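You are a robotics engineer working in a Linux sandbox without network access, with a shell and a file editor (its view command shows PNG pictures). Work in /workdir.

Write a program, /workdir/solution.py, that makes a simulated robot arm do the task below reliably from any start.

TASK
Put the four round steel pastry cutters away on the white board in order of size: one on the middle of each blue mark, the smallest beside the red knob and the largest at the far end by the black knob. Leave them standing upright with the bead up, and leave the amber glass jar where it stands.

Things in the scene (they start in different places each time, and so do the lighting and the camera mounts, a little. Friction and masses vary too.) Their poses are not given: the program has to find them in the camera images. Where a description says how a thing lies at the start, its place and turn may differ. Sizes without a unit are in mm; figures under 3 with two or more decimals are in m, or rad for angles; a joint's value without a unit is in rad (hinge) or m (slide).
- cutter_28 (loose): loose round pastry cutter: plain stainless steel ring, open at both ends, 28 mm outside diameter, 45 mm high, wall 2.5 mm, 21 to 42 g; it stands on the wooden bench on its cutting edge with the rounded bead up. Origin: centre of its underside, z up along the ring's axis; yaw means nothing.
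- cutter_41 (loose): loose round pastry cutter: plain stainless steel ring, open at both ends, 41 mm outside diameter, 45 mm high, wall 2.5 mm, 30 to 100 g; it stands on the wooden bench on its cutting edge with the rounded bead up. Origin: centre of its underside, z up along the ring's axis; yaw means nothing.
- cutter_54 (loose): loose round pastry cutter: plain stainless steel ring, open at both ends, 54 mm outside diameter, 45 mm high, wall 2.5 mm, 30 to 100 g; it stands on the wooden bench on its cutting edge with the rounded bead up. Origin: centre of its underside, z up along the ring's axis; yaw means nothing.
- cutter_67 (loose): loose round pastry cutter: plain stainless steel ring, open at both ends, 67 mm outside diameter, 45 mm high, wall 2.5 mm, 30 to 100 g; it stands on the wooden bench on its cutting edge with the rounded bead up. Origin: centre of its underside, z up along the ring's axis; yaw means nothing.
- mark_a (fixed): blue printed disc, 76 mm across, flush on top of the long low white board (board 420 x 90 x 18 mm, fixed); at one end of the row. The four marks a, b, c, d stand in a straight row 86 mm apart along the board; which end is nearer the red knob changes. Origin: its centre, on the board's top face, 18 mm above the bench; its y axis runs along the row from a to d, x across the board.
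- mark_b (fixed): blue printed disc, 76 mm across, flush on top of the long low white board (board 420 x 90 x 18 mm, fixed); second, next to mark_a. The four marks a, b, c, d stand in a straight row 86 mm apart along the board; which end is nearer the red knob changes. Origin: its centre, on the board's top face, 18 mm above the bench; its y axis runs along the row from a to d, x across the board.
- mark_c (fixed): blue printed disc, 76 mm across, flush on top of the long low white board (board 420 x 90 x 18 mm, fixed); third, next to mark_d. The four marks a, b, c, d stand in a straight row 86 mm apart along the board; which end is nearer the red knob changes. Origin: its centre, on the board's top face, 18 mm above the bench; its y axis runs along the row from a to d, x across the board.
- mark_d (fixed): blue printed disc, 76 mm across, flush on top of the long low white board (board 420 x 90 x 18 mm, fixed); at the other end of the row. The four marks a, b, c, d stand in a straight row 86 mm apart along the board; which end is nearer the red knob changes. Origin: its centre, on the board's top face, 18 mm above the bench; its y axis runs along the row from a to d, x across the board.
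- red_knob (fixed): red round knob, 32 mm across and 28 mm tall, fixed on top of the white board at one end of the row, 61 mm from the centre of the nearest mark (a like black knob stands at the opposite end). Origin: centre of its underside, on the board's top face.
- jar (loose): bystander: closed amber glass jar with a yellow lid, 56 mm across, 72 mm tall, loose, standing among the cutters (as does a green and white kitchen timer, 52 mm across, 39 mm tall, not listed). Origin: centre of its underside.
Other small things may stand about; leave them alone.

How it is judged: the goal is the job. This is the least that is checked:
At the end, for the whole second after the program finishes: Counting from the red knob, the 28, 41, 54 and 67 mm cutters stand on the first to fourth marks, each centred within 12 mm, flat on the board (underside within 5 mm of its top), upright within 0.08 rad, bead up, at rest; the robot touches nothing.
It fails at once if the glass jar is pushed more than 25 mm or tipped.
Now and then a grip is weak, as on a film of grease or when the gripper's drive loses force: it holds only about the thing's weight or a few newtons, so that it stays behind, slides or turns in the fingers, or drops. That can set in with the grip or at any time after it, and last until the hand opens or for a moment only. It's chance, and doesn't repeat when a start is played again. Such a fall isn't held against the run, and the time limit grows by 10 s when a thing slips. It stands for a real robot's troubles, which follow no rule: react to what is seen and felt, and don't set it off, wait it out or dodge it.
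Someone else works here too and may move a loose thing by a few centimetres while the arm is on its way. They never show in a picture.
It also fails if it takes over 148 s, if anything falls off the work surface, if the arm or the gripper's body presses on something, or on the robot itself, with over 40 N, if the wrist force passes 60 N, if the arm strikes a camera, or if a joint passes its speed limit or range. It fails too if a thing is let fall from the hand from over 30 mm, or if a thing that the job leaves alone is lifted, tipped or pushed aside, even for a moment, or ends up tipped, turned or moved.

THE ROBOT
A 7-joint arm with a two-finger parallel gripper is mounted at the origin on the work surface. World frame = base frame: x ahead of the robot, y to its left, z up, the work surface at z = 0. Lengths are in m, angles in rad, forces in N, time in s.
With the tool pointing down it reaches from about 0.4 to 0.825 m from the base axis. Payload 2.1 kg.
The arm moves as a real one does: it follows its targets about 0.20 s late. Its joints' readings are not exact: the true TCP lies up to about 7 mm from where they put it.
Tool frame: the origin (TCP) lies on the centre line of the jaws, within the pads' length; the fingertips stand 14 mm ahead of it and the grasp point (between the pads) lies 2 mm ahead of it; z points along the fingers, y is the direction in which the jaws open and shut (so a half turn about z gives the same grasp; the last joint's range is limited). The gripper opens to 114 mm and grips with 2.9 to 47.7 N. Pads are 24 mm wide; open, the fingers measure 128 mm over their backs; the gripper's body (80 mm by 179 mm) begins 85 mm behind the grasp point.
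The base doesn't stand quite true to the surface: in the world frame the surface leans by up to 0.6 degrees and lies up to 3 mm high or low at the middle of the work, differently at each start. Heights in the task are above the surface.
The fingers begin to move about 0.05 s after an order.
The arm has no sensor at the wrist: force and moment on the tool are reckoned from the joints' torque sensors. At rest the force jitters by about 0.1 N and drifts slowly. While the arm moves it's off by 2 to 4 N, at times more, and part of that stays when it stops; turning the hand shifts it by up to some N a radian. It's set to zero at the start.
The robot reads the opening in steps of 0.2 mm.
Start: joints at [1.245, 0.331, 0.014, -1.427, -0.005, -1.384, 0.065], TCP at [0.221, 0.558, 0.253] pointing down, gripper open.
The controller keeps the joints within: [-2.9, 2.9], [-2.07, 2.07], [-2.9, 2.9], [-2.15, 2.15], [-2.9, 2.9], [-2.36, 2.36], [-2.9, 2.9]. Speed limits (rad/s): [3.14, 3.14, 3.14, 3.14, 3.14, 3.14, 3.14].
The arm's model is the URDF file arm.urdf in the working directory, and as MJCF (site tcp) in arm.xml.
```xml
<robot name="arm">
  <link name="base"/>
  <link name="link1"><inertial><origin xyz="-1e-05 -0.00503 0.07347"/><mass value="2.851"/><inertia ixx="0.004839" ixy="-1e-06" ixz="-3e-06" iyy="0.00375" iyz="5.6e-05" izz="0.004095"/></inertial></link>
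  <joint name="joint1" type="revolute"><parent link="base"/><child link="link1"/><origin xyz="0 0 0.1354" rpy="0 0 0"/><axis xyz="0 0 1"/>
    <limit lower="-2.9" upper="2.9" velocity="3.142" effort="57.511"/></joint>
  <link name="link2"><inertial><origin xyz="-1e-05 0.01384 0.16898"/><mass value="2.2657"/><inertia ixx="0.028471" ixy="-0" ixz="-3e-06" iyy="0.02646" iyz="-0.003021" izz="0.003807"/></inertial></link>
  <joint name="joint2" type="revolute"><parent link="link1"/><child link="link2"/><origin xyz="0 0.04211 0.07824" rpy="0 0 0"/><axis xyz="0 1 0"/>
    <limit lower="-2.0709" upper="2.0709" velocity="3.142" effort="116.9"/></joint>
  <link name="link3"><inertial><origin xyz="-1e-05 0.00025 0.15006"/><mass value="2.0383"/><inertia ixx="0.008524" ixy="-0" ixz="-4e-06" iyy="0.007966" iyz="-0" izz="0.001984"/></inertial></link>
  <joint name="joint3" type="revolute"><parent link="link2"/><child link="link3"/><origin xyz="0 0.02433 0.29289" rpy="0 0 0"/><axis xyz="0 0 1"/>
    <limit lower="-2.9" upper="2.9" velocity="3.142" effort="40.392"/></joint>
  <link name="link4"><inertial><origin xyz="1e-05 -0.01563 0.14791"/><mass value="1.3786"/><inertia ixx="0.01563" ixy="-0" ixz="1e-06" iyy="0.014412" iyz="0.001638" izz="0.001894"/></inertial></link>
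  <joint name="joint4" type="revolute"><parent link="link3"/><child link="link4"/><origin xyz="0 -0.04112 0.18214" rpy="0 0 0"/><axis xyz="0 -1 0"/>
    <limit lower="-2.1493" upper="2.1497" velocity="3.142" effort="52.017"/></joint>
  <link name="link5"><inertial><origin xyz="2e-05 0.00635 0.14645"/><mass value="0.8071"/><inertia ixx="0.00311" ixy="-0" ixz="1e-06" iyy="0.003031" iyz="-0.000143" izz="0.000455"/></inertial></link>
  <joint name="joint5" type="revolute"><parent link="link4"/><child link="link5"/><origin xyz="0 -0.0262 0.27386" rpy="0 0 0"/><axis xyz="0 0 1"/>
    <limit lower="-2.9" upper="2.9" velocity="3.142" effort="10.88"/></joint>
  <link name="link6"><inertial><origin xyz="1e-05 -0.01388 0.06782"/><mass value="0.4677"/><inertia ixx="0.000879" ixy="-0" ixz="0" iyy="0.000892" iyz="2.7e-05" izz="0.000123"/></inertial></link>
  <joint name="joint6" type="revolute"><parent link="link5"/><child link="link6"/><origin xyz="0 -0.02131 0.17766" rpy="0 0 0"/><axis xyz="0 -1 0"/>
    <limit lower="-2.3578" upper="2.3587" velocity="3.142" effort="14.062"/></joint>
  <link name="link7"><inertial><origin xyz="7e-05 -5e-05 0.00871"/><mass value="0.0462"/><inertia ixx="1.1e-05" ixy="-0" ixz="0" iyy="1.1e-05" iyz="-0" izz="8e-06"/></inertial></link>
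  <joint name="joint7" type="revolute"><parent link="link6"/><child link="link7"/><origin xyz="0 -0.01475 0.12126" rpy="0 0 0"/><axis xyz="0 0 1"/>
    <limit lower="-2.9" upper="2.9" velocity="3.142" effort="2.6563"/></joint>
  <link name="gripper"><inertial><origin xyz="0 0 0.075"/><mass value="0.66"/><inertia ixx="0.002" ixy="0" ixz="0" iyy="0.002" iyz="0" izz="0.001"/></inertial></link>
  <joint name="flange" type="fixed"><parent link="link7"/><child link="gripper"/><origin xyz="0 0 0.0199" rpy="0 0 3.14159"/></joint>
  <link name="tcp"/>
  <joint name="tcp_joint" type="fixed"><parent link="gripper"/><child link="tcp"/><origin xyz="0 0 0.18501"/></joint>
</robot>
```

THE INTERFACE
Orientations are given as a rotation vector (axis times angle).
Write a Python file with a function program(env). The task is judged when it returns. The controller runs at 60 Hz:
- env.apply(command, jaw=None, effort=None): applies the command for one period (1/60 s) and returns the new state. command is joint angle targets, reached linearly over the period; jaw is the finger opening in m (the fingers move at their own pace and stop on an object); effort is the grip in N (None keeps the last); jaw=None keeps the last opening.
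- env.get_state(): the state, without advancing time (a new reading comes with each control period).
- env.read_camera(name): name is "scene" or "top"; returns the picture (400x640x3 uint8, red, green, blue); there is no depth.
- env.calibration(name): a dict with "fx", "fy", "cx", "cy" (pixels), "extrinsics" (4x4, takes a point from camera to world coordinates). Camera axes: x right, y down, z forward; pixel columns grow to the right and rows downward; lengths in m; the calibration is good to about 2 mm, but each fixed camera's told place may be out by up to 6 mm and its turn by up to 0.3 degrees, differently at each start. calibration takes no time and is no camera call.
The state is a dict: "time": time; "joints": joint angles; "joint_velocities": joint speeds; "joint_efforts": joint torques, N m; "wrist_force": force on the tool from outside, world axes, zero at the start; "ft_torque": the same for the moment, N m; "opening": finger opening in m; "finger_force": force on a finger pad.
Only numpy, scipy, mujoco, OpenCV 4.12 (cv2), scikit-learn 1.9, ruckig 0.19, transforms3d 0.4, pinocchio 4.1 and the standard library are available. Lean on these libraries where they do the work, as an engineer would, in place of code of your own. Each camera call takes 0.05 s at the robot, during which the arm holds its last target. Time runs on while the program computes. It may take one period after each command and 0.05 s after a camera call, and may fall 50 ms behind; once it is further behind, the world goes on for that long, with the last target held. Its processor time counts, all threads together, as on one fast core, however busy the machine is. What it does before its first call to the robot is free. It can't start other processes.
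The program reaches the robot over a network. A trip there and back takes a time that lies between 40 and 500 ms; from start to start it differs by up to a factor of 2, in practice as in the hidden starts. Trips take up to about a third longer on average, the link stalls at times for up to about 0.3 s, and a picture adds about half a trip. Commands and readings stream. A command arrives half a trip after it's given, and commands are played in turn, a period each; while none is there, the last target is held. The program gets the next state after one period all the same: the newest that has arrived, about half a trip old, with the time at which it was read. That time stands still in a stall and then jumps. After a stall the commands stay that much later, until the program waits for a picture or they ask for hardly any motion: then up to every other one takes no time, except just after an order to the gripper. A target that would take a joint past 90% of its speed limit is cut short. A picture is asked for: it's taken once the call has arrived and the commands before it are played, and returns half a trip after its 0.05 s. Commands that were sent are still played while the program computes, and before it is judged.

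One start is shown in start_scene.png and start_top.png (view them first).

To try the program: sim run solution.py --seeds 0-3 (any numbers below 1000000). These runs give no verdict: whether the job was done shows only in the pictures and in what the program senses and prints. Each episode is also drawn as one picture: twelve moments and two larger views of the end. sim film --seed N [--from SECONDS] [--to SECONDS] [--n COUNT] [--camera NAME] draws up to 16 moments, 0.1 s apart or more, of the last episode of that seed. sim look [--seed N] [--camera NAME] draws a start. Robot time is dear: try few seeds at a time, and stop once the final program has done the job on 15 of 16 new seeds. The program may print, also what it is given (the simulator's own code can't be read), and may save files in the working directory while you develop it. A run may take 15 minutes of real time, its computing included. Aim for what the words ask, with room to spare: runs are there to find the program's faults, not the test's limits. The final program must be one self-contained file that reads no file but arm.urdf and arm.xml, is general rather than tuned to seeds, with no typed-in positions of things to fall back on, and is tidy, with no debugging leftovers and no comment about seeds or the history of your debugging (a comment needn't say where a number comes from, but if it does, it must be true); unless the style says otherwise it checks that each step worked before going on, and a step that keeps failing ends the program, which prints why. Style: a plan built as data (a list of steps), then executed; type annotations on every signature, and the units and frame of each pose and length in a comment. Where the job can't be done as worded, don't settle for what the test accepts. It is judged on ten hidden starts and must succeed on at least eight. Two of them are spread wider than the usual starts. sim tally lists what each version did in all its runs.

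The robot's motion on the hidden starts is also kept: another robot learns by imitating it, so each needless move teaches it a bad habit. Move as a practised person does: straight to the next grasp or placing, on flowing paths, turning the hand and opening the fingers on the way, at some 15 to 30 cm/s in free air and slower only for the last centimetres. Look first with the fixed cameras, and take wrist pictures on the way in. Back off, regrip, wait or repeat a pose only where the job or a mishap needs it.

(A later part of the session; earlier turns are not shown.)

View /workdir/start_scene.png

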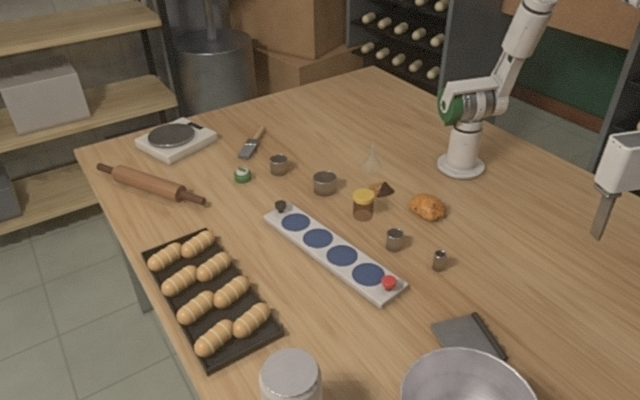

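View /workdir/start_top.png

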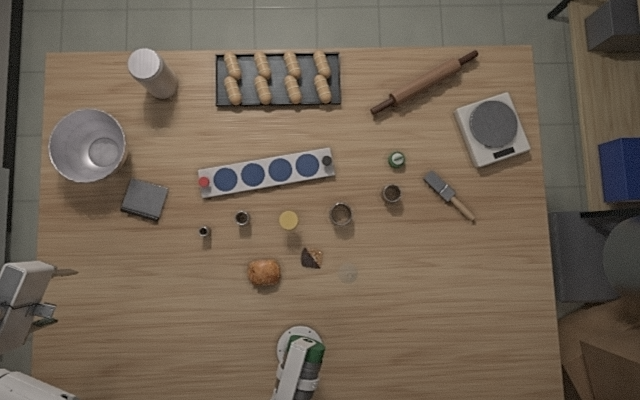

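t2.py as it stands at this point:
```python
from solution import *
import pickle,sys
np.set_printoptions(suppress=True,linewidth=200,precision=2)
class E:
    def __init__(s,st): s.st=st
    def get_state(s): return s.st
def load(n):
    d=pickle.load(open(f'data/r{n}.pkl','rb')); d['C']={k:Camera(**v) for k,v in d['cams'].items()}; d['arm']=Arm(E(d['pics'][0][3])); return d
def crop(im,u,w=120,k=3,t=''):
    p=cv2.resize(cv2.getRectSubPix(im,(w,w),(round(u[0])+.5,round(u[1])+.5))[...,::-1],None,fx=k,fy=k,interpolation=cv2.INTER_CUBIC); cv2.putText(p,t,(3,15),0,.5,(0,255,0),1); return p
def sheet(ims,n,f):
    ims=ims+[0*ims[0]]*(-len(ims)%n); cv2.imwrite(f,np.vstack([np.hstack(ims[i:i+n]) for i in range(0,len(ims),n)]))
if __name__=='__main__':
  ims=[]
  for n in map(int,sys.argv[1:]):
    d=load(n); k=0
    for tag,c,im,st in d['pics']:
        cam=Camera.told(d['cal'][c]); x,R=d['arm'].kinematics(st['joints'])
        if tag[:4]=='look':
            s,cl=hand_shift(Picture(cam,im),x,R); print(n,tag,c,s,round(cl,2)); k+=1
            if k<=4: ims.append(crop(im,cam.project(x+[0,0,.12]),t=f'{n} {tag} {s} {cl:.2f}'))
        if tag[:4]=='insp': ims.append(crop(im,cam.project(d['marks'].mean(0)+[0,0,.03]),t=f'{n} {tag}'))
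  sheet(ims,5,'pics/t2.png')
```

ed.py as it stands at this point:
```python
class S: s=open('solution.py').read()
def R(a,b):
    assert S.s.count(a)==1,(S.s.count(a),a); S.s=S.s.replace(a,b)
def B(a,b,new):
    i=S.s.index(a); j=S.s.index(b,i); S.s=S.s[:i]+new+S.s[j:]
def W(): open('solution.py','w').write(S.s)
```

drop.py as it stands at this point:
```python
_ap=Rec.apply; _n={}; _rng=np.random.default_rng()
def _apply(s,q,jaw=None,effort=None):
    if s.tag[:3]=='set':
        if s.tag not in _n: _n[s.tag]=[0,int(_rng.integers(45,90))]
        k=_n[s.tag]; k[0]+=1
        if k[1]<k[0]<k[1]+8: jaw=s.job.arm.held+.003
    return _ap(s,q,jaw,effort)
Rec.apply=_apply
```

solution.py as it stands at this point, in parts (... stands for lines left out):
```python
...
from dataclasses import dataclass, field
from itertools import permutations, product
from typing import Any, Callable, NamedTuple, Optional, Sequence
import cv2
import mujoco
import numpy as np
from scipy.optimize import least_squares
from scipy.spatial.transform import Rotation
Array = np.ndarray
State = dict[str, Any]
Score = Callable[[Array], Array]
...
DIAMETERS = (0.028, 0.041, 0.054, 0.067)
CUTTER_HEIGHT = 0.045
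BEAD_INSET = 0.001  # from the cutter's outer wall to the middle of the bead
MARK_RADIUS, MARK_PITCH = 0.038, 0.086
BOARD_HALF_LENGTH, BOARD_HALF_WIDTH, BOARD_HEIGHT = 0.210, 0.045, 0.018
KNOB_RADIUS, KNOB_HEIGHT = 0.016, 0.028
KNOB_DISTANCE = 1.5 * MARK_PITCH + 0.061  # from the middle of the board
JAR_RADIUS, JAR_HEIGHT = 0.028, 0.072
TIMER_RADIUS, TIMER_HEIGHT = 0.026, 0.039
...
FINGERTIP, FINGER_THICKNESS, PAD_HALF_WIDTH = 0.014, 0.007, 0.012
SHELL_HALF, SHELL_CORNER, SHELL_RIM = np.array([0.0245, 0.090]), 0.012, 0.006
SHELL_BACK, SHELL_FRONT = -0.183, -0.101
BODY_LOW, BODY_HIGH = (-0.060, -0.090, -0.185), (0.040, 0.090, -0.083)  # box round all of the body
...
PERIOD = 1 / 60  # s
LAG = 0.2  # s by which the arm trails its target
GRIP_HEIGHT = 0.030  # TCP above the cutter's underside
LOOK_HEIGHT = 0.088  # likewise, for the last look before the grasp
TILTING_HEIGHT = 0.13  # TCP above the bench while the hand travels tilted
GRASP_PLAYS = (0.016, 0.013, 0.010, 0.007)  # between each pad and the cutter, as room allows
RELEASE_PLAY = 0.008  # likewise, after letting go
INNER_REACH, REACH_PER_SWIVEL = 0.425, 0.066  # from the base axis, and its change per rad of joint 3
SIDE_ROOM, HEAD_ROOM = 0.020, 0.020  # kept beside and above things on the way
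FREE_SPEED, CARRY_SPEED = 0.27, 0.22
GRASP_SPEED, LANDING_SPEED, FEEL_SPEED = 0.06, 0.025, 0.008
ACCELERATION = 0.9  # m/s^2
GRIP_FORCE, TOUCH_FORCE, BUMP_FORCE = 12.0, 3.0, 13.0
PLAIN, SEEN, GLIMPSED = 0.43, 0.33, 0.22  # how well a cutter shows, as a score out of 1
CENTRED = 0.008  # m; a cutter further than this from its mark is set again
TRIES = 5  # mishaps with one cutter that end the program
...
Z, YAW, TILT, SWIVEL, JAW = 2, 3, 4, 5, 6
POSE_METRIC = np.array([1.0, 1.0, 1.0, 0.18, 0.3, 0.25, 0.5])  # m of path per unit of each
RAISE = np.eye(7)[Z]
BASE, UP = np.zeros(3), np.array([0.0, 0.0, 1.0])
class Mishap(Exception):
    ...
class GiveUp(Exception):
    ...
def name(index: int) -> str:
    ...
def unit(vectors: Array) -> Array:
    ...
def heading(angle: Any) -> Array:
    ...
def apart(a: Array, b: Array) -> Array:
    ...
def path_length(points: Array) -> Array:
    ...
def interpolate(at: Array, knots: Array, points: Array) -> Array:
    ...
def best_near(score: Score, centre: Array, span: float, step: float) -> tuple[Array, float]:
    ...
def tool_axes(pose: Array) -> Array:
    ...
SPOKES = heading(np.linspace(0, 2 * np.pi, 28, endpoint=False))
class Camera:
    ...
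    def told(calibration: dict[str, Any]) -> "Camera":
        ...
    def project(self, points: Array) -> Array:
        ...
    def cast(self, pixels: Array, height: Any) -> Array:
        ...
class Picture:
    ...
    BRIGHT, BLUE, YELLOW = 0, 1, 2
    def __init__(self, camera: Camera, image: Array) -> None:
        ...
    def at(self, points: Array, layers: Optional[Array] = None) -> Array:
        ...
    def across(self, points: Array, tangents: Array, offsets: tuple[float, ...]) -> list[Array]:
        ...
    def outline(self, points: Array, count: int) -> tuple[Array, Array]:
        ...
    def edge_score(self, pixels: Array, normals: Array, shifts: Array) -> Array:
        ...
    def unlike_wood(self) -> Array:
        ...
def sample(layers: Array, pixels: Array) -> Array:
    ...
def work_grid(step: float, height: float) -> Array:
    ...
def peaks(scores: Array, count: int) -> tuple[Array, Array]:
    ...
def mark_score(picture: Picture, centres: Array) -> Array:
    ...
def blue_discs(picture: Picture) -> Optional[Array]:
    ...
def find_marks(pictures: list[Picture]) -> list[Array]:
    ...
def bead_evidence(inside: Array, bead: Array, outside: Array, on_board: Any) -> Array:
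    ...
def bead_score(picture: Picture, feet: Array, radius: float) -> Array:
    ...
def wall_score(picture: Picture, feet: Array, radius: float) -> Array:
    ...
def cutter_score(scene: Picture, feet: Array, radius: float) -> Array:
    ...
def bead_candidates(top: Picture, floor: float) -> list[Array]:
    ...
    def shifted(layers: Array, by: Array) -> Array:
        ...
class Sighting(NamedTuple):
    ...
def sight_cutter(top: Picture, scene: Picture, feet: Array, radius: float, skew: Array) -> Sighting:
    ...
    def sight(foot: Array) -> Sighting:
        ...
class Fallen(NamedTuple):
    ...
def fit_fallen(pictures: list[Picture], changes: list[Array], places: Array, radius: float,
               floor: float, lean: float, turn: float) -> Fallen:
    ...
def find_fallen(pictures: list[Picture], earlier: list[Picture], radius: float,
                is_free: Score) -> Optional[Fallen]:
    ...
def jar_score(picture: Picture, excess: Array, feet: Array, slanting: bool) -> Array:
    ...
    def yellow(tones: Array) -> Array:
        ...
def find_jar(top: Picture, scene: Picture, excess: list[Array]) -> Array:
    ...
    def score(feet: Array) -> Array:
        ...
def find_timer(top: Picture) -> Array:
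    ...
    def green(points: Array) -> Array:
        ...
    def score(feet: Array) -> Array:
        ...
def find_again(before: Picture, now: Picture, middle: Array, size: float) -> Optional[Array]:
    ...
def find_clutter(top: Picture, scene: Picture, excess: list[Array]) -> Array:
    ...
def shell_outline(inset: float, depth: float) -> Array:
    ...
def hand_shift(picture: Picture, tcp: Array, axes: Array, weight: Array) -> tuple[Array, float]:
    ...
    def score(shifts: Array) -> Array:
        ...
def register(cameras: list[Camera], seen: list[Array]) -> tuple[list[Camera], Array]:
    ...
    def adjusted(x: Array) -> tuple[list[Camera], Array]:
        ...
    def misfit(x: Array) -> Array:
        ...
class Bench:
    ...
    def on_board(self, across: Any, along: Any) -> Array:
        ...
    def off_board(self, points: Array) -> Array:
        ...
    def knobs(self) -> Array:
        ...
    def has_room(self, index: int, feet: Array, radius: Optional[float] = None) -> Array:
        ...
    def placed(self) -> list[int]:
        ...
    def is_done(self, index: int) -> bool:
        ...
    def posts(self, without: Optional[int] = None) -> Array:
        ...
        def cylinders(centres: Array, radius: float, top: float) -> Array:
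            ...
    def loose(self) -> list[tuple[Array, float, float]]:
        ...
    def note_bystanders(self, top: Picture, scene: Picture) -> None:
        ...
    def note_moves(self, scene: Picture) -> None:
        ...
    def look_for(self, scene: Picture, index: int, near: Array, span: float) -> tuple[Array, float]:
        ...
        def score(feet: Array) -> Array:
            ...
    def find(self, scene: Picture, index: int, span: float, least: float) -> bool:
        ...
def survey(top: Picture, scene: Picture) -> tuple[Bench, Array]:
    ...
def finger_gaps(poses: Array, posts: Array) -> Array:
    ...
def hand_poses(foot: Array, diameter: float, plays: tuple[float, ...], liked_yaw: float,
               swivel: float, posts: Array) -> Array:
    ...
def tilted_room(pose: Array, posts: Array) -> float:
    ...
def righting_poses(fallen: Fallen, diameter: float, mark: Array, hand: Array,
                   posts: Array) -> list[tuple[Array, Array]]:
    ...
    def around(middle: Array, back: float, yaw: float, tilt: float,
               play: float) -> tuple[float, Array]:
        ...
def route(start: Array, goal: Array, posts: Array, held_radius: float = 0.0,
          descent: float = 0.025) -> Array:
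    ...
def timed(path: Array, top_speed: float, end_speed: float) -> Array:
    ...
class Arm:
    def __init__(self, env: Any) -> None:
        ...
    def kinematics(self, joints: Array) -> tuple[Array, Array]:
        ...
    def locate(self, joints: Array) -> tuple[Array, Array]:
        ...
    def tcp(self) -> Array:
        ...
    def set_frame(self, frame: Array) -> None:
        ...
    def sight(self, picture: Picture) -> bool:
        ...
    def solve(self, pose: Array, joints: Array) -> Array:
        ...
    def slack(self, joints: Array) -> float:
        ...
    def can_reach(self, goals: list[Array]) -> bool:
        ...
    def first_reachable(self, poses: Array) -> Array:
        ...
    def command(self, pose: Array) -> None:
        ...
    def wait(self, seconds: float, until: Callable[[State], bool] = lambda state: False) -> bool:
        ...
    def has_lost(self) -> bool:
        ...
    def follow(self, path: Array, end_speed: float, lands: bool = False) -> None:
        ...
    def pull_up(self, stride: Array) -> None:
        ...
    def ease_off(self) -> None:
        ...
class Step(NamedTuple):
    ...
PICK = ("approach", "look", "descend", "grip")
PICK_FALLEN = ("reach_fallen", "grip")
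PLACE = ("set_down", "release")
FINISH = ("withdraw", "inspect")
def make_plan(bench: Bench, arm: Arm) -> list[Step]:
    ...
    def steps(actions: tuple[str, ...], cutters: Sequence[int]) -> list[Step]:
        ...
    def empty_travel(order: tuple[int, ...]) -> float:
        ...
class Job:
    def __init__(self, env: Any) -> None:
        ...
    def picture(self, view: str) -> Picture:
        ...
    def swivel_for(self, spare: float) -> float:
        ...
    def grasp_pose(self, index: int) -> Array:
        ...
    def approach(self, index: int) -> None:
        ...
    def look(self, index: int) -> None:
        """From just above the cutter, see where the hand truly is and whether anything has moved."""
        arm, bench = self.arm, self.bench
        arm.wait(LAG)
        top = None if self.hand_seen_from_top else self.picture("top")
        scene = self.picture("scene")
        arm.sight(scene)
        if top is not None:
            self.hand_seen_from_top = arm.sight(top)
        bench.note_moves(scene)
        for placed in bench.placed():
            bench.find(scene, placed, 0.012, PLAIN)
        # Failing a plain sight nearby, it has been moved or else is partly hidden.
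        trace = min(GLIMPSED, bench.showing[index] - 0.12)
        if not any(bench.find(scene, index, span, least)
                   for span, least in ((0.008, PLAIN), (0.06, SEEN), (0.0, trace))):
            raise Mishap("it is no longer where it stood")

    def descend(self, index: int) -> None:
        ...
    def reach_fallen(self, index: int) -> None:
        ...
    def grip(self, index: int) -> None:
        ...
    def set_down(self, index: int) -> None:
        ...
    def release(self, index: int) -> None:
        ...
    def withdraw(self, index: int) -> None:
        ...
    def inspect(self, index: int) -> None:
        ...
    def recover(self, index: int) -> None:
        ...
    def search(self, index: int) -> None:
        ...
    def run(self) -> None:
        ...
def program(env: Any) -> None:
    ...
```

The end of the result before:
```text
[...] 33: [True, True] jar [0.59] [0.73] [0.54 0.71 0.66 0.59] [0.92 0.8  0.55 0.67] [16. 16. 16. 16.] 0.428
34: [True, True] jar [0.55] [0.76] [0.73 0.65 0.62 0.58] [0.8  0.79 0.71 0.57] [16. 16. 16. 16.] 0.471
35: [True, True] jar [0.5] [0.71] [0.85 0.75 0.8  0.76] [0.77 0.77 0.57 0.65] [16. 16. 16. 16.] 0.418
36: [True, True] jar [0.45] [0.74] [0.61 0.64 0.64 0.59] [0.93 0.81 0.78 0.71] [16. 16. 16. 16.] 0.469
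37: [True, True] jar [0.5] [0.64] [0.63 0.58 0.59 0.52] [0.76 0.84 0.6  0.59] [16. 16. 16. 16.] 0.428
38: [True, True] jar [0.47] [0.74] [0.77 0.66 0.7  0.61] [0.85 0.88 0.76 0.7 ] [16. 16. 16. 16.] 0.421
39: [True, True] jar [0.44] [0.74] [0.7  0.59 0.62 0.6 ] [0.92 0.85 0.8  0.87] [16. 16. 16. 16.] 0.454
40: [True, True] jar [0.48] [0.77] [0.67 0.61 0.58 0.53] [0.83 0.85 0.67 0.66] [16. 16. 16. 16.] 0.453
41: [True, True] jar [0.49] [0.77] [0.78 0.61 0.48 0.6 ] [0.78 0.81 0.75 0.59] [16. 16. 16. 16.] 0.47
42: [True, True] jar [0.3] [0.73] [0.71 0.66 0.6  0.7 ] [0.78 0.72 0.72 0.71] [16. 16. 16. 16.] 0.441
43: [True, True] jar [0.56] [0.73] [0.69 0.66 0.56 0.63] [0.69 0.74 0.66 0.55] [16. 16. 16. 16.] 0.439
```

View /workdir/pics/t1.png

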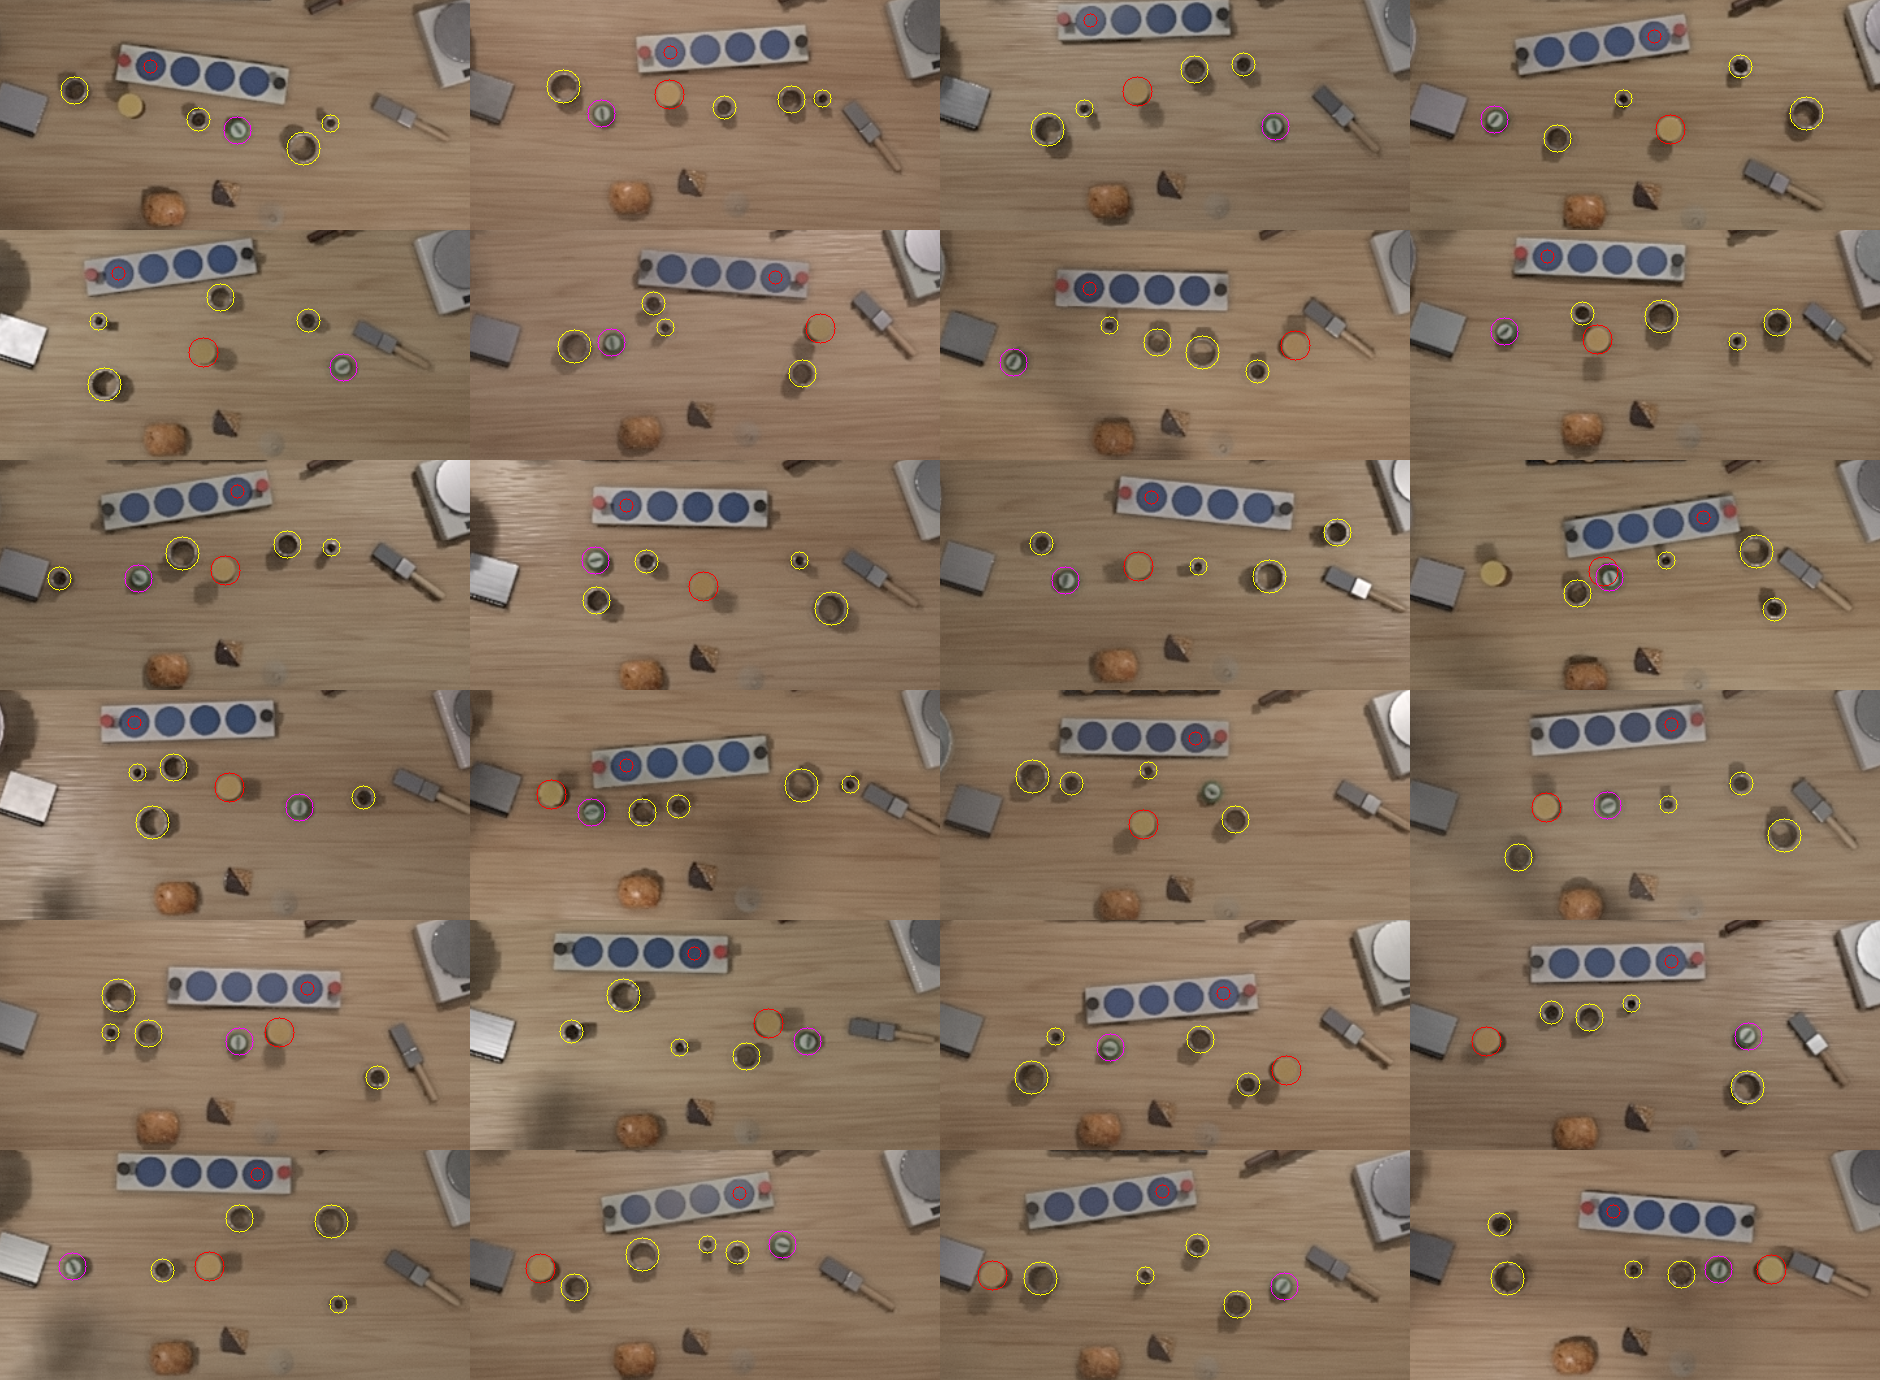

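```bash
cd /workdir; cat > t15.py <<'E'
from t2 import *
G={l.split()[1][:-1]:l.split()[-1] for l in open('g.txt')}; ims=[]
for s,uv in(('20',(130,105)),('31',(83,113)),('34',(272,101))):
    d=pickle.load(open(f'data/g{G[s]}.pkl','rb')); top,sc=[Picture(Camera.told(d['cal_'+c]),d[c][0]) for c in('top','scene')]
    b,fr=survey(top,sc); ex=[top.unlike_wood(),sc.unlike_wood()]
    L=top.camera.cast((np.array(uv)+[180,150])/1.3,.072 if s!='34' else .02); f=L*[1,1,0]
    f,k=best_near(lambda f:jar_score(top,ex[0],f,0)+2*jar_score(sc,ex[1],f,1),f,.01,.002)
    print(s,f,k,b.jar,b.timer,[(p.at(L[None,None],e),p.at(L[None,None]),np.median(p.tones,(0,1))) for p,e in zip((top,sc),ex)])
    ims+=[d['top'][0][...,::-1],d['scene'][0][...,::-1]]
sheet(ims[::2]+ims[1::2],3,'pics/t2.png')
E
python3 t15.py
```

View /workdir/pics/t2.png

```text
20 [0.47 0.18 0.  ] 1.455694317817688 [ 0.79 -0.09  0.  ] [ 0.42 -0.07  0.  ] [(array([[[ 0.09, -0.21,  0.22]]], dtype=float32), array([[[ 4.88, -0.58,  0.42]]], dtype=float32), array([ 4.67, -0.34,  0.19], dtype=float32)), (array([[[ 0.37,  0.15, -0.07]]], dtype=float32), array([[[ 5.43, -0.23,  0.15]]], dtype=float32), array([ 4.82, -0.37,  0.22], dtype=float32))]
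31 [0.48 0.31 0.  ] 1.508146047592163 [0.48 0.05 0.  ] [0.47 0.04 0.  ] [(array([[[ 0.08, -0.19,  0.21]]], dtype=float32), array([[[ 4.85, -0.58,  0.44]]], dtype=float32), array([ 4.68, -0.34,  0.2 ], dtype=float32)), (array([[[ 0.29,  0.1 , -0.03]]], dtype=float32), array([[[ 5.26, -0.3 ,  0.21]]], dtype=float32), array([ 4.7 , -0.39,  0.23], dtype=float32))]
34 [ 0.5  -0.13  0.  ] 1.1797029972076416 [0.42 0.04 0.  ] [0.7 0.6 0. ] [(array([[[-0.31,  0.27, -0.06]]], dtype=float32), array([[[ 4.44, -0.11,  0.16]]], dtype=float32), array([ 4.7 , -0.35,  0.19], dtype=float32)), (array([[[-0.06,  0.31, -0.13]]], dtype=float32), array([[[ 4.93, -0.15,  0.13]]], dtype=float32), array([ 4.89, -0.42,  0.23], dtype=float32))]
```

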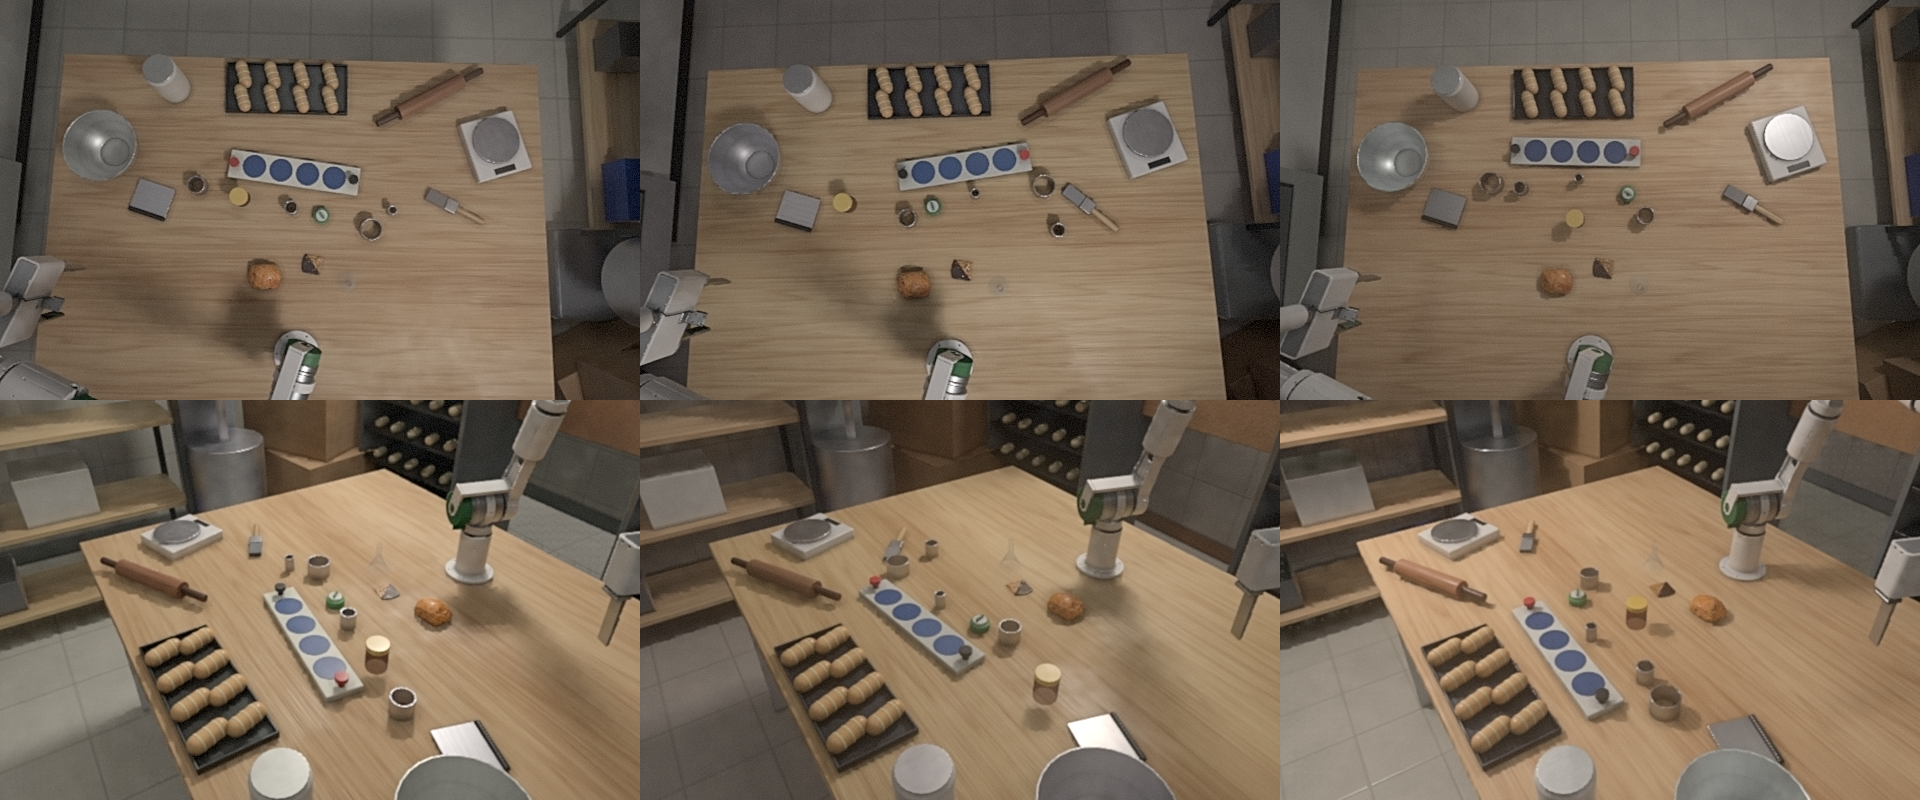

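```bash
cd /workdir; cat > p11.py <<'E'
from ed import *
B("def jar_score(","def find_again(",'''def tint(excess: Array, blue_sign: int) -> Array:
    """From 0 to 1: greener than the wood, and warmer (-1: yellow) or cooler (+1: green).

    excess, here and below, is what Picture.unlike_wood returns.
    """
    blue = excess[..., Picture.BLUE]
    amount = np.minimum(2 * excess[..., Picture.YELLOW] + blue, 0.1 + blue_sign * blue)
    return np.tanh(np.maximum(amount, 0) / 0.2)


def find_disc(pictures: list[Picture], tints: list[Array], radius: float, height: float,
              further: Score = lambda feet: 0.0) -> Array:
    """The foot under the best disc of a tint, of that radius and height (m), plus a further score.

    Glare can bleach the disc in one view, so either view may put a place forward.
    """
    def score(feet: Array) -> Array:
        centres = feet[:, None] + height * UP
        return further(feet) + sum(
            weight * picture.at(centres + SPOKES * (radius + side), layer).mean(axis=1)
            for picture, layer in zip(pictures, tints) for weight, side in ((1, -0.006), (-0.7, 0.01)))

    grid = work_grid(0.005, 0.0)
    hints = [cv2.blur(picture.at(grid + height * UP, layer), (9, 9))
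             for picture, layer in zip(pictures, tints)]
    feet = grid[np.any([hint > np.quantile(hint, 0.96) for hint in hints], axis=0)]
    return best_near(score, feet[score(feet).argmax()], 0.004, 0.002)[0]


def find_jar(top: Picture, scene: Picture, excess: list[Array]) -> Array:
    """The jar's foot: a yellow lid with dark amber glass under it."""
    def glass(feet: Array) -> Array:
        front = feet + JAR_RADIUS * unit((scene.camera.place - feet) * [1, 1, 0])
        tones = scene.at(front[:, None] + np.outer([0.02, 0.03, 0.04, 0.048], UP), excess[1])
        redness = -tones[..., Picture.BLUE] - tones[..., Picture.YELLOW]
        amber = np.tanh(np.minimum(redness / 0.15, -tones[..., Picture.BRIGHT] / 0.4)).mean(axis=1)
        return amber + wall_score(scene, feet, JAR_RADIUS - 0.001)

    return find_disc([top, scene], [tint(layers, -1) for layers in excess], JAR_RADIUS, JAR_HEIGHT, glass)


def find_timer(top: Picture, scene: Picture, excess: list[Array]) -> Array:
    """The timer's foot, from its green case."""
    return find_disc([top, scene], [tint(layers, 1) for layers in excess], TIMER_RADIUS, TIMER_HEIGHT / 2)


''')
R("find_timer(top)","find_timer(top, scene, excess)")
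W()
E
python3 p11.py; cat > t16.py <<'E'
from t2 import *
import solution as so,glob,time
bn=so.best_near; M=[]
def spy(score,c,span,step):
    r=bn(score,c,span,step)
    if score.__qualname__.startswith('find_disc'):
        g=work_grid(.005,0).reshape(-1,3); g=g[apart(g,r[0])>.05]; M.append((r[1],max(score(x).max() for x in np.array_split(g,4))))
    return r
so.best_near=spy; ims=[]
for f in sorted(glob.glob('data/[gs]*.pkl')):
    d=pickle.load(open(f,'rb')); top,sc=[Picture(Camera.told(d['cal_'+c]),d[c][0]) for c in('top','scene')]; b,_=survey(top,sc)
    for ft,r,h in((b.jar,.028,.072),(b.timer,.026,.02)):
        u=top.camera.project(ft+h*UP); I=crop(d['top'][0],u,w=30,k=4)
        for q in top.camera.project(ft+h*UP+r*SPOKES): cv2.circle(I,tuple(((q-u.round()+14.5)*4).astype(int).tolist()),1,(0,0,255),-1)
        ims.append(I)
M=np.array(M).reshape(-1,2,2); print(M.min(0),M.max(0),np.sort(M[...,0]-M[...,1],0)[:4]); sheet(ims,12,'pics/t1.png')
E
python3 t16.py
```

View /workdir/pics/t1.png

```text
[[1.97 1.11]
 [0.77 0.12]] [[2.98 1.74]
 [1.49 0.4 ]] [[0.64 0.61]
 [0.71 0.73]
 [0.83 0.85]
 [0.92 0.87]]
```

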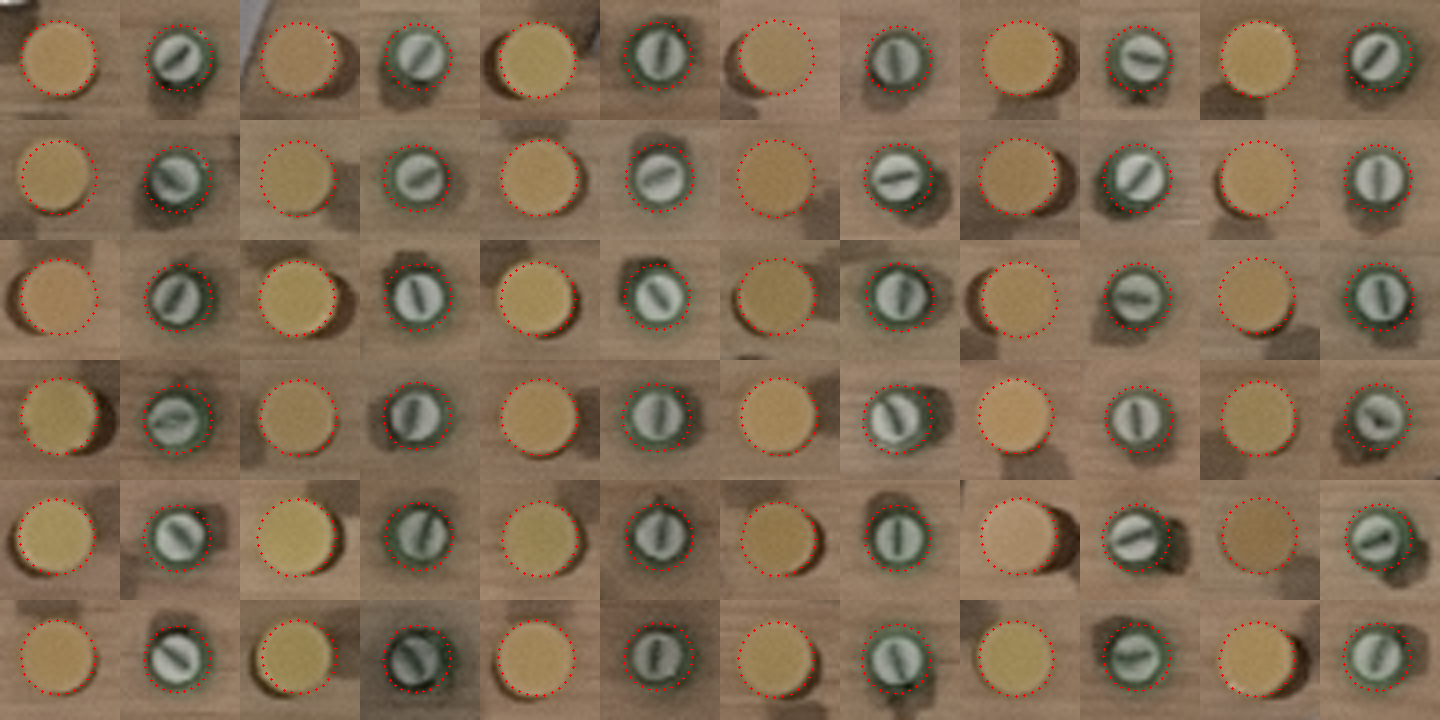

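```bash
cd /workdir; cat > p12.py <<'E'
from ed import *
R('''        trace = min(GLIMPSED, bench.showing[index] - 0.12)
''','''        moved = float(np.clip(bench.showing[index] - 0.08, GLIMPSED, SEEN))
        trace = min(GLIMPSED, bench.showing[index] - 0.12)
''')
R("(0.06, SEEN), (0.0, trace)","(0.06, moved), (0.0, trace)")
R('''    return find_disc([top, scene], [tint(layers, -1) for layers in excess], JAR_RADIUS, JAR_HEIGHT, glass)''','''    yellow = [tint(layers, -1) for layers in excess]
    return find_disc([top, scene], yellow, JAR_RADIUS, JAR_HEIGHT, glass)''')
R('''    return find_disc([top, scene], [tint(layers, 1) for layers in excess], TIMER_RADIUS, TIMER_HEIGHT / 2)''','''    green = [tint(layers, 1) for layers in excess]
    return find_disc([top, scene], green, TIMER_RADIUS, TIMER_HEIGHT / 2)''')
W()
E
python3 p12.py; cat solution.py rec.py > dev.py; sim run dev.py --seeds 22,27,31; (cat solution.py rec.py; sed "s/s.tag\[:3\]=='set'/s.tag=='set_down1'/; s/integers(45,90)/integers(60,70)/" drop.py) > devdrop.py; sim run devdrop.py --seeds 8
```

```text
seed 22: ran (30.87 s, 0.75 s of it while the program computed)
  peaks (forces smoothed over 0.04 s; joint_speed as a share of its limit): {'wrist_N': 9.11, 'joint_speed': 0.24}
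  printed:
    Done: the cutters are seen [2.4 2.6 2.3 5.1] mm from the middles of their marks.
    r21 
    approach3@0.5 look3@2.9 [True [-5.6  4.9  1.5]] [True [0.5 1.1 0.7]] <3 0.31 [-0.4 -0.4]> <3 0.31 [-0.4 -0.4]> descend3@3.7 grip3@4.5 [-0.8  0.  -0. ] set_down3@5.0 dz1.6 release3@8.7 
    approach2@8.9 look2@10.3 [True [0.7 0.  0.2]] <2 0.29 [ 0.8 -0.4]> <2 0.29 [ 0.8 -0.4]> descend2@10.8 grip2@11.6 [-0.5  0.  -0. ] set_down2@12.1 dz0.6 release2@14.6 
    approach1@14.9 look1@16.5 [True [-0.2 -0.4  0.6]] <1 0.37 [-0.4  0. ]> <1 0.37 [-0.4  0. ]> descend1@17.0 grip1@17.8 [-0.4  0.  -0. ] set_down1@18.3 dz-0.0 release1@21.5 
    approach0@21.7 look0@23.4 [True [-0.1 -0.1  0.2]] <0 0.49 [ 0.8 -0.4]> descend0@23.9 grip0@24.6 [-0.7  0.  -0. ] set_down0@25.1 dz1.1 release0@27.6 withdraw0@27.9 inspect0@29.0 <0 0.63 [0.  2.4]> <1 0.53 [0. 0.]> <2 0.51 [-0.4  0. ]> <3 0.47 [0.8 0.4]>
seed 27: ran (33.79 s, 0.54 s of it while the program computed)
  peaks (forces smoothed over 0.04 s; joint_speed as a share of its limit): {'wrist_N': 10.17, 'joint_speed': 0.19}; upsets: ['cutter_28 was moved 32 mm at 9.8 s']
  printed:
    Done: the cutters are seen [2.2 3.2 3.8 3.7] mm from the middles of their marks.
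    r22 
    approach1@0.4 look1@3.5 [True [-1.   3.1 -1.6]] [False [0. 0. 0.]] <1 0.34 [-0.8 -0.8]> <1 0.34 [-0.8 -0.8]> descend1@4.2 grip1@5.0 [-0.6  0.   0. ] set_down1@5.5 dz-6.6 release1@8.3 
    approach3@8.6 look3@10.1 [True [1.9 0.8 1.4]] [True [0.7 1.5 0.7]] <3 0.52 [-0.4 -0.4]> descend3@10.8 grip3@11.5 [-0.5  0.   0. ] set_down3@12.0 dz1.3 release3@14.2 
    approach2@14.5 look2@16.4 [True [ 1.1 -1.4  2.9]] <2 0.32 [ 0. -2.]> <2 0.32 [ 0. -2.]> descend2@16.8 grip2@17.6 [-0.4  0.   0. ] set_down2@18.0 dz0.5 release2@21.7 
    approach0@22.0 look0@24.1 [True [-0.1 -0.1  0.2]] <0 0.62 [2.4 0. ]> descend0@24.5 grip0@25.2 [-0.5  0.   0. ] set_down0@25.7 dz-7.3 release0@30.5 withdraw0@30.8 inspect0@31.9 <0 0.66 [-2.   0.8]> <1 0.62 [0. 0.]> <2 0.54 [0.4 0.4]> <3 0.63 [0. 0.]>
seed 31: ran (30.49 s, 0.44 s of it while the program computed)
  peaks (forces smoothed over 0.04 s; joint_speed as a share of its limit): {'wrist_N': 10.41, 'joint_speed': 0.23}; upsets: ['cutter_28 was moved 18 mm at 3.4 s']
  printed:
    Done: the cutters are seen [3.1 2.5 2.  3.6] mm from the middles of their marks.
    r20 
    approach2@0.4 look2@3.3 [True [-0.4 -0.1  0.5]] [True [0.9 2.1 1.2]] <2 0.73 [-0.4  0.4]> descend2@4.0 grip2@4.8 [-0.4  0.  -0.3] set_down2@5.2 dz1.2 release2@7.8 
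    approach0@8.0 look0@9.3 [True [ 0.9 -0.9  1.1]] <0 0.76 [2.4 1.2]> descend0@9.8 grip0@10.5 [-0.9  0.  -0.3] set_down0@11.0 dz1.1 release0@13.3 
    approach1@13.7 look1@15.4 [True [ 2.3 -1.   1.5]] <1 0.62 [0.8 1.2]> descend1@16.0 grip1@16.7 [-0.5  0.  -0.3] set_down1@17.2 dz0.3 release1@20.2 
    approach3@20.4 look3@22.0 [True [ 0.8 -0.2  0.1]] <3 0.47 [0.4 1.2]> descend3@22.4 grip3@23.1 [-0.4  0.  -0.3] set_down3@23.6 dz-0.9 release3@27.3 withdraw3@27.5 inspect3@28.6 <0 0.61 [0. 0.]> <1 0.63 [-0.4  0. ]> <2 0.63 [-0.4 -1.2]> <3 0.63 [-3.6 -0.4]>
seed 22 drawn, picture: /workdir/pics/film_60_22.png
seed 27 drawn, picture: /workdir/pics/film_60_27.png
seed 31 drawn, picture: /workdir/pics/film_60_31.png
3 run
seed 8: ran (43.33 s, 0.68 s of it while the program computed)
  peaks (forces smoothed over 0.04 s; joint_speed as a share of its limit): {'wrist_N': 10.02, 'joint_speed': 0.23}; upsets: ['cutter_28 was moved 16 mm at 10.1 s']
  printed:
    13.7 s, set_down, 41 mm cutter: it slipped from the fingers
    Done: the cutters are seen [1.1 1.3 1.7 2.9] mm from the middles of their marks.
    r23 
    approach2@0.6 look2@3.1 [True [-1.9  2.   0.2]] [True [0.9 0.6 0.7]] <2 0.74 [0. 0.]> descend2@4.0 grip2@4.7 [-0.8  0.  -0.7] set_down2@5.2 dz-0.4 release2@8.0 
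    approach1@8.3 look1@10.2 [True [-0.2 -0.6  1.2]] <1 0.78 [-0.8  0. ]> descend1@10.7 grip1@11.4 [-1.1  0.  -0.7] set_down1@11.9 recover1@13.7 search1@13.7 
    approach3@17.2 look3@20.5 [True [-0.2 -0.3  0.4]] <3 0.74 [ 0.4 -0.4]> descend3@21.0 grip3@21.7 [-0.6  0.  -0.7] set_down3@22.2 dz-0.1 release3@25.0 
    approach1@25.3 look1@26.6 [True [ 0.5 -0.1 -0.1]] <1 0.70 [-0.4  0.4]> descend1@27.1 grip1@27.8 [-0.7  0.  -0.7] set_down1@28.3 dz0.1 release1@31.2 
    approach0@31.5 look0@33.9 [True [ 0.6 -0.   0.1]] <0 0.79 [-0.8  0. ]> descend0@34.4 grip0@35.1 [-0.4  0.  -0.7] set_down0@35.6 dz-0.2 release0@39.9 withdraw0@40.2 inspect0@41.3 <0 0.69 [-0.8  0.8]> <1 0.66 [-0.4  0. ]> <2 0.63 [-0.8  0. ]> <3 0.65 [0.8 0.4]>
seed 8 drawn, picture: /workdir/pics/film_61_8.png
1 run
```

```bash
cd /workdir; (cat solution.py rec.py; sed "s/s.tag\[:3\]=='set'/s.tag=='set_down0'/; s/integers(45,90)/integers(62,68)/" drop.py) > devdrop.py; sim run devdrop.py --seeds 9 | cut -c1-420; sim run solution.py --seeds 100-107
```

```text
seed 9: ran (50.23 s, 1.24 s of it while the program computed)
  peaks (forces smoothed over 0.04 s; joint_speed as a share of its limit): {'wrist_N': 11.07, 'joint_speed': 0.92}; upsets: ['cutter_28 was moved 22 mm at 2.8 s']
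  printed:
    7.2 s, set_down, 28 mm cutter: it slipped from the fingers
    The 28 mm cutter lies on its side; its bead is taken to be at the leading end, which the cameras cannot confirm.
    Done: the cutters are seen [4.5 1.6 4.2 3.2] mm from the middles of their marks.
    r24 
    approach0@0.6 look0@3.1 [True [-4.1  4.3  0.3]] [True [3.6 2.9 2.5]] <0 0.12 [-10.   -2.8]> <0 0.51 [-18.4 -10.4]> descend0@4.0 grip0@4.9 [-0.8  0.  -0.2] set_down0@5.4 recover0@7.2 search0@7.2 
    approach2@11.0 look2@14.1 [True [-0.4 -0.3  0.6]] <2 0.61 [-0.8 -0.8]> descend2@14.7 grip2@15.4 [-1.1  0.  -0.2] set_down2@16.0 dz0.1 release2@19.0 
    approach1@19.3 look1@21.6 [True [-1.1 -0.  -0.6]] <1 0.56 [-1.2 -0.8]> descend1@22.2 grip1@22.9 [-0.4  0.  -0.2] set_down1@23.5 dz-0.7 release1@26.7 
    approach3@27.0 look3@28.9 [True [ 0.4 -0.4  0.2]] <3 0.55 [-1.6 -0.8]> descend3@29.4 grip3@30.2 [-0.5  0.  -0.2] set_down3@30.7 dz-1.0 release3@34.9 withdraw3@35.2 inspect3@36.3 <1 0.67 [0.8 0. ]> <2 0.60 [0. 0.]> <3 0.60 [-2.8  0.4]> reach_fallen0@36.9 grip0@40.0 [-2.4 -0.5 -0.2] set_down0@40.6 dz-1.3 release0@45.6 withdraw0@45.9 inspect0@48.1 <0 0.67 [-0.8  4.4]> <1 0.66 [-1.6  0. ]> <2 0.63 [-0.4 -0.4]> <3 0.5
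seed 9 drawn, picture: /workdir/pics/film_62_9.png
1 run
seed 100: ran (30.17 s, 0.36 s of it while the program computed)
  peaks (forces smoothed over 0.04 s; joint_speed as a share of its limit): {'wrist_N': 10.49, 'joint_speed': 0.37}
  printed:
    Done: the cutters are seen [4.  3.6 1.3 4.6] mm from the middles of their marks.
seed 101: ran (36.0 s, 0.36 s of it while the program computed)
  peaks (forces smoothed over 0.04 s; joint_speed as a share of its limit): {'wrist_N': 12.71, 'joint_speed': 0.35}
  printed:
    11.8 s, set_down, 54 mm cutter: it slipped from the fingers
    Done: the cutters are seen [2.3 2.  2.3 0.4] mm from the middles of their marks.
seed 102: ran (30.15 s, 0.39 s of it while the program computed)
  peaks (forces smoothed over 0.04 s; joint_speed as a share of its limit): {'wrist_N': 10.46, 'joint_speed': 0.22}; upsets: ['cutter_28 was moved 26 mm at 2.9 s']
  printed:
    Done: the cutters are seen [4.9 3.1 4.4 2.3] mm from the middles of their marks.
seed 103: ran (1.92 s, 0.19 s of it while the program computed)
  peaks (forces smoothed over 0.04 s; joint_speed as a share of its limit): {'wrist_N': 0.24, 'joint_speed': 0.0}
  printed:
    Stopped: the 67 mm cutter is not to be seen
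seed 104: ran (32.22 s, 0.34 s of it while the program computed)
  peaks (forces smoothed over 0.04 s; joint_speed as a share of its limit): {'wrist_N': 11.38, 'joint_speed': 0.18}
  printed:
    Done: the cutters are seen [4.1 1.6 2.8 3.1] mm from the middles of their marks.
seed 105: ran (34.28 s, 0.46 s of it while the program computed)
  peaks (forces smoothed over 0.04 s; joint_speed as a share of its limit): {'wrist_N': 10.1, 'joint_speed': 0.31}; upsets: ['cutter_28 was moved 29 mm at 16.2 s']
  printed:
    Done: the cutters are seen [3.7 4.4 2.  2.2] mm from the middles of their marks.
seed 106: ran (32.16 s, 0.53 s of it while the program computed)
  peaks (forces smoothed over 0.04 s; joint_speed as a share of its limit): {'wrist_N': 12.42, 'joint_speed': 0.29}
  printed:
    Done: the cutters are seen [1.8 1.1 3.2 0.9] mm from the middles of their marks.
seed 107: ran (32.12 s, 0.4 s of it while the program computed)
  peaks (forces smoothed over 0.04 s; joint_speed as a share of its limit): {'wrist_N': 8.94, 'joint_speed': 0.28}
  printed:
    Done: the cutters are seen [0.9 1.3 2.  1.3] mm from the middles of their marks.
seed 100 drawn, picture: /workdir/pics/film_70_100.png
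seed 101 drawn, picture: /workdir/pics/film_70_101.png
seed 102 drawn, picture: /workdir/pics/film_70_102.png
seed 104 drawn, picture: /workdir/pics/film_70_104.png
seed 105 drawn, picture: /workdir/pics/film_70_105.png
seed 106 drawn, picture: /workdir/pics/film_70_106.png
seed 107 drawn, picture: /workdir/pics/film_70_107.png
8 run
```

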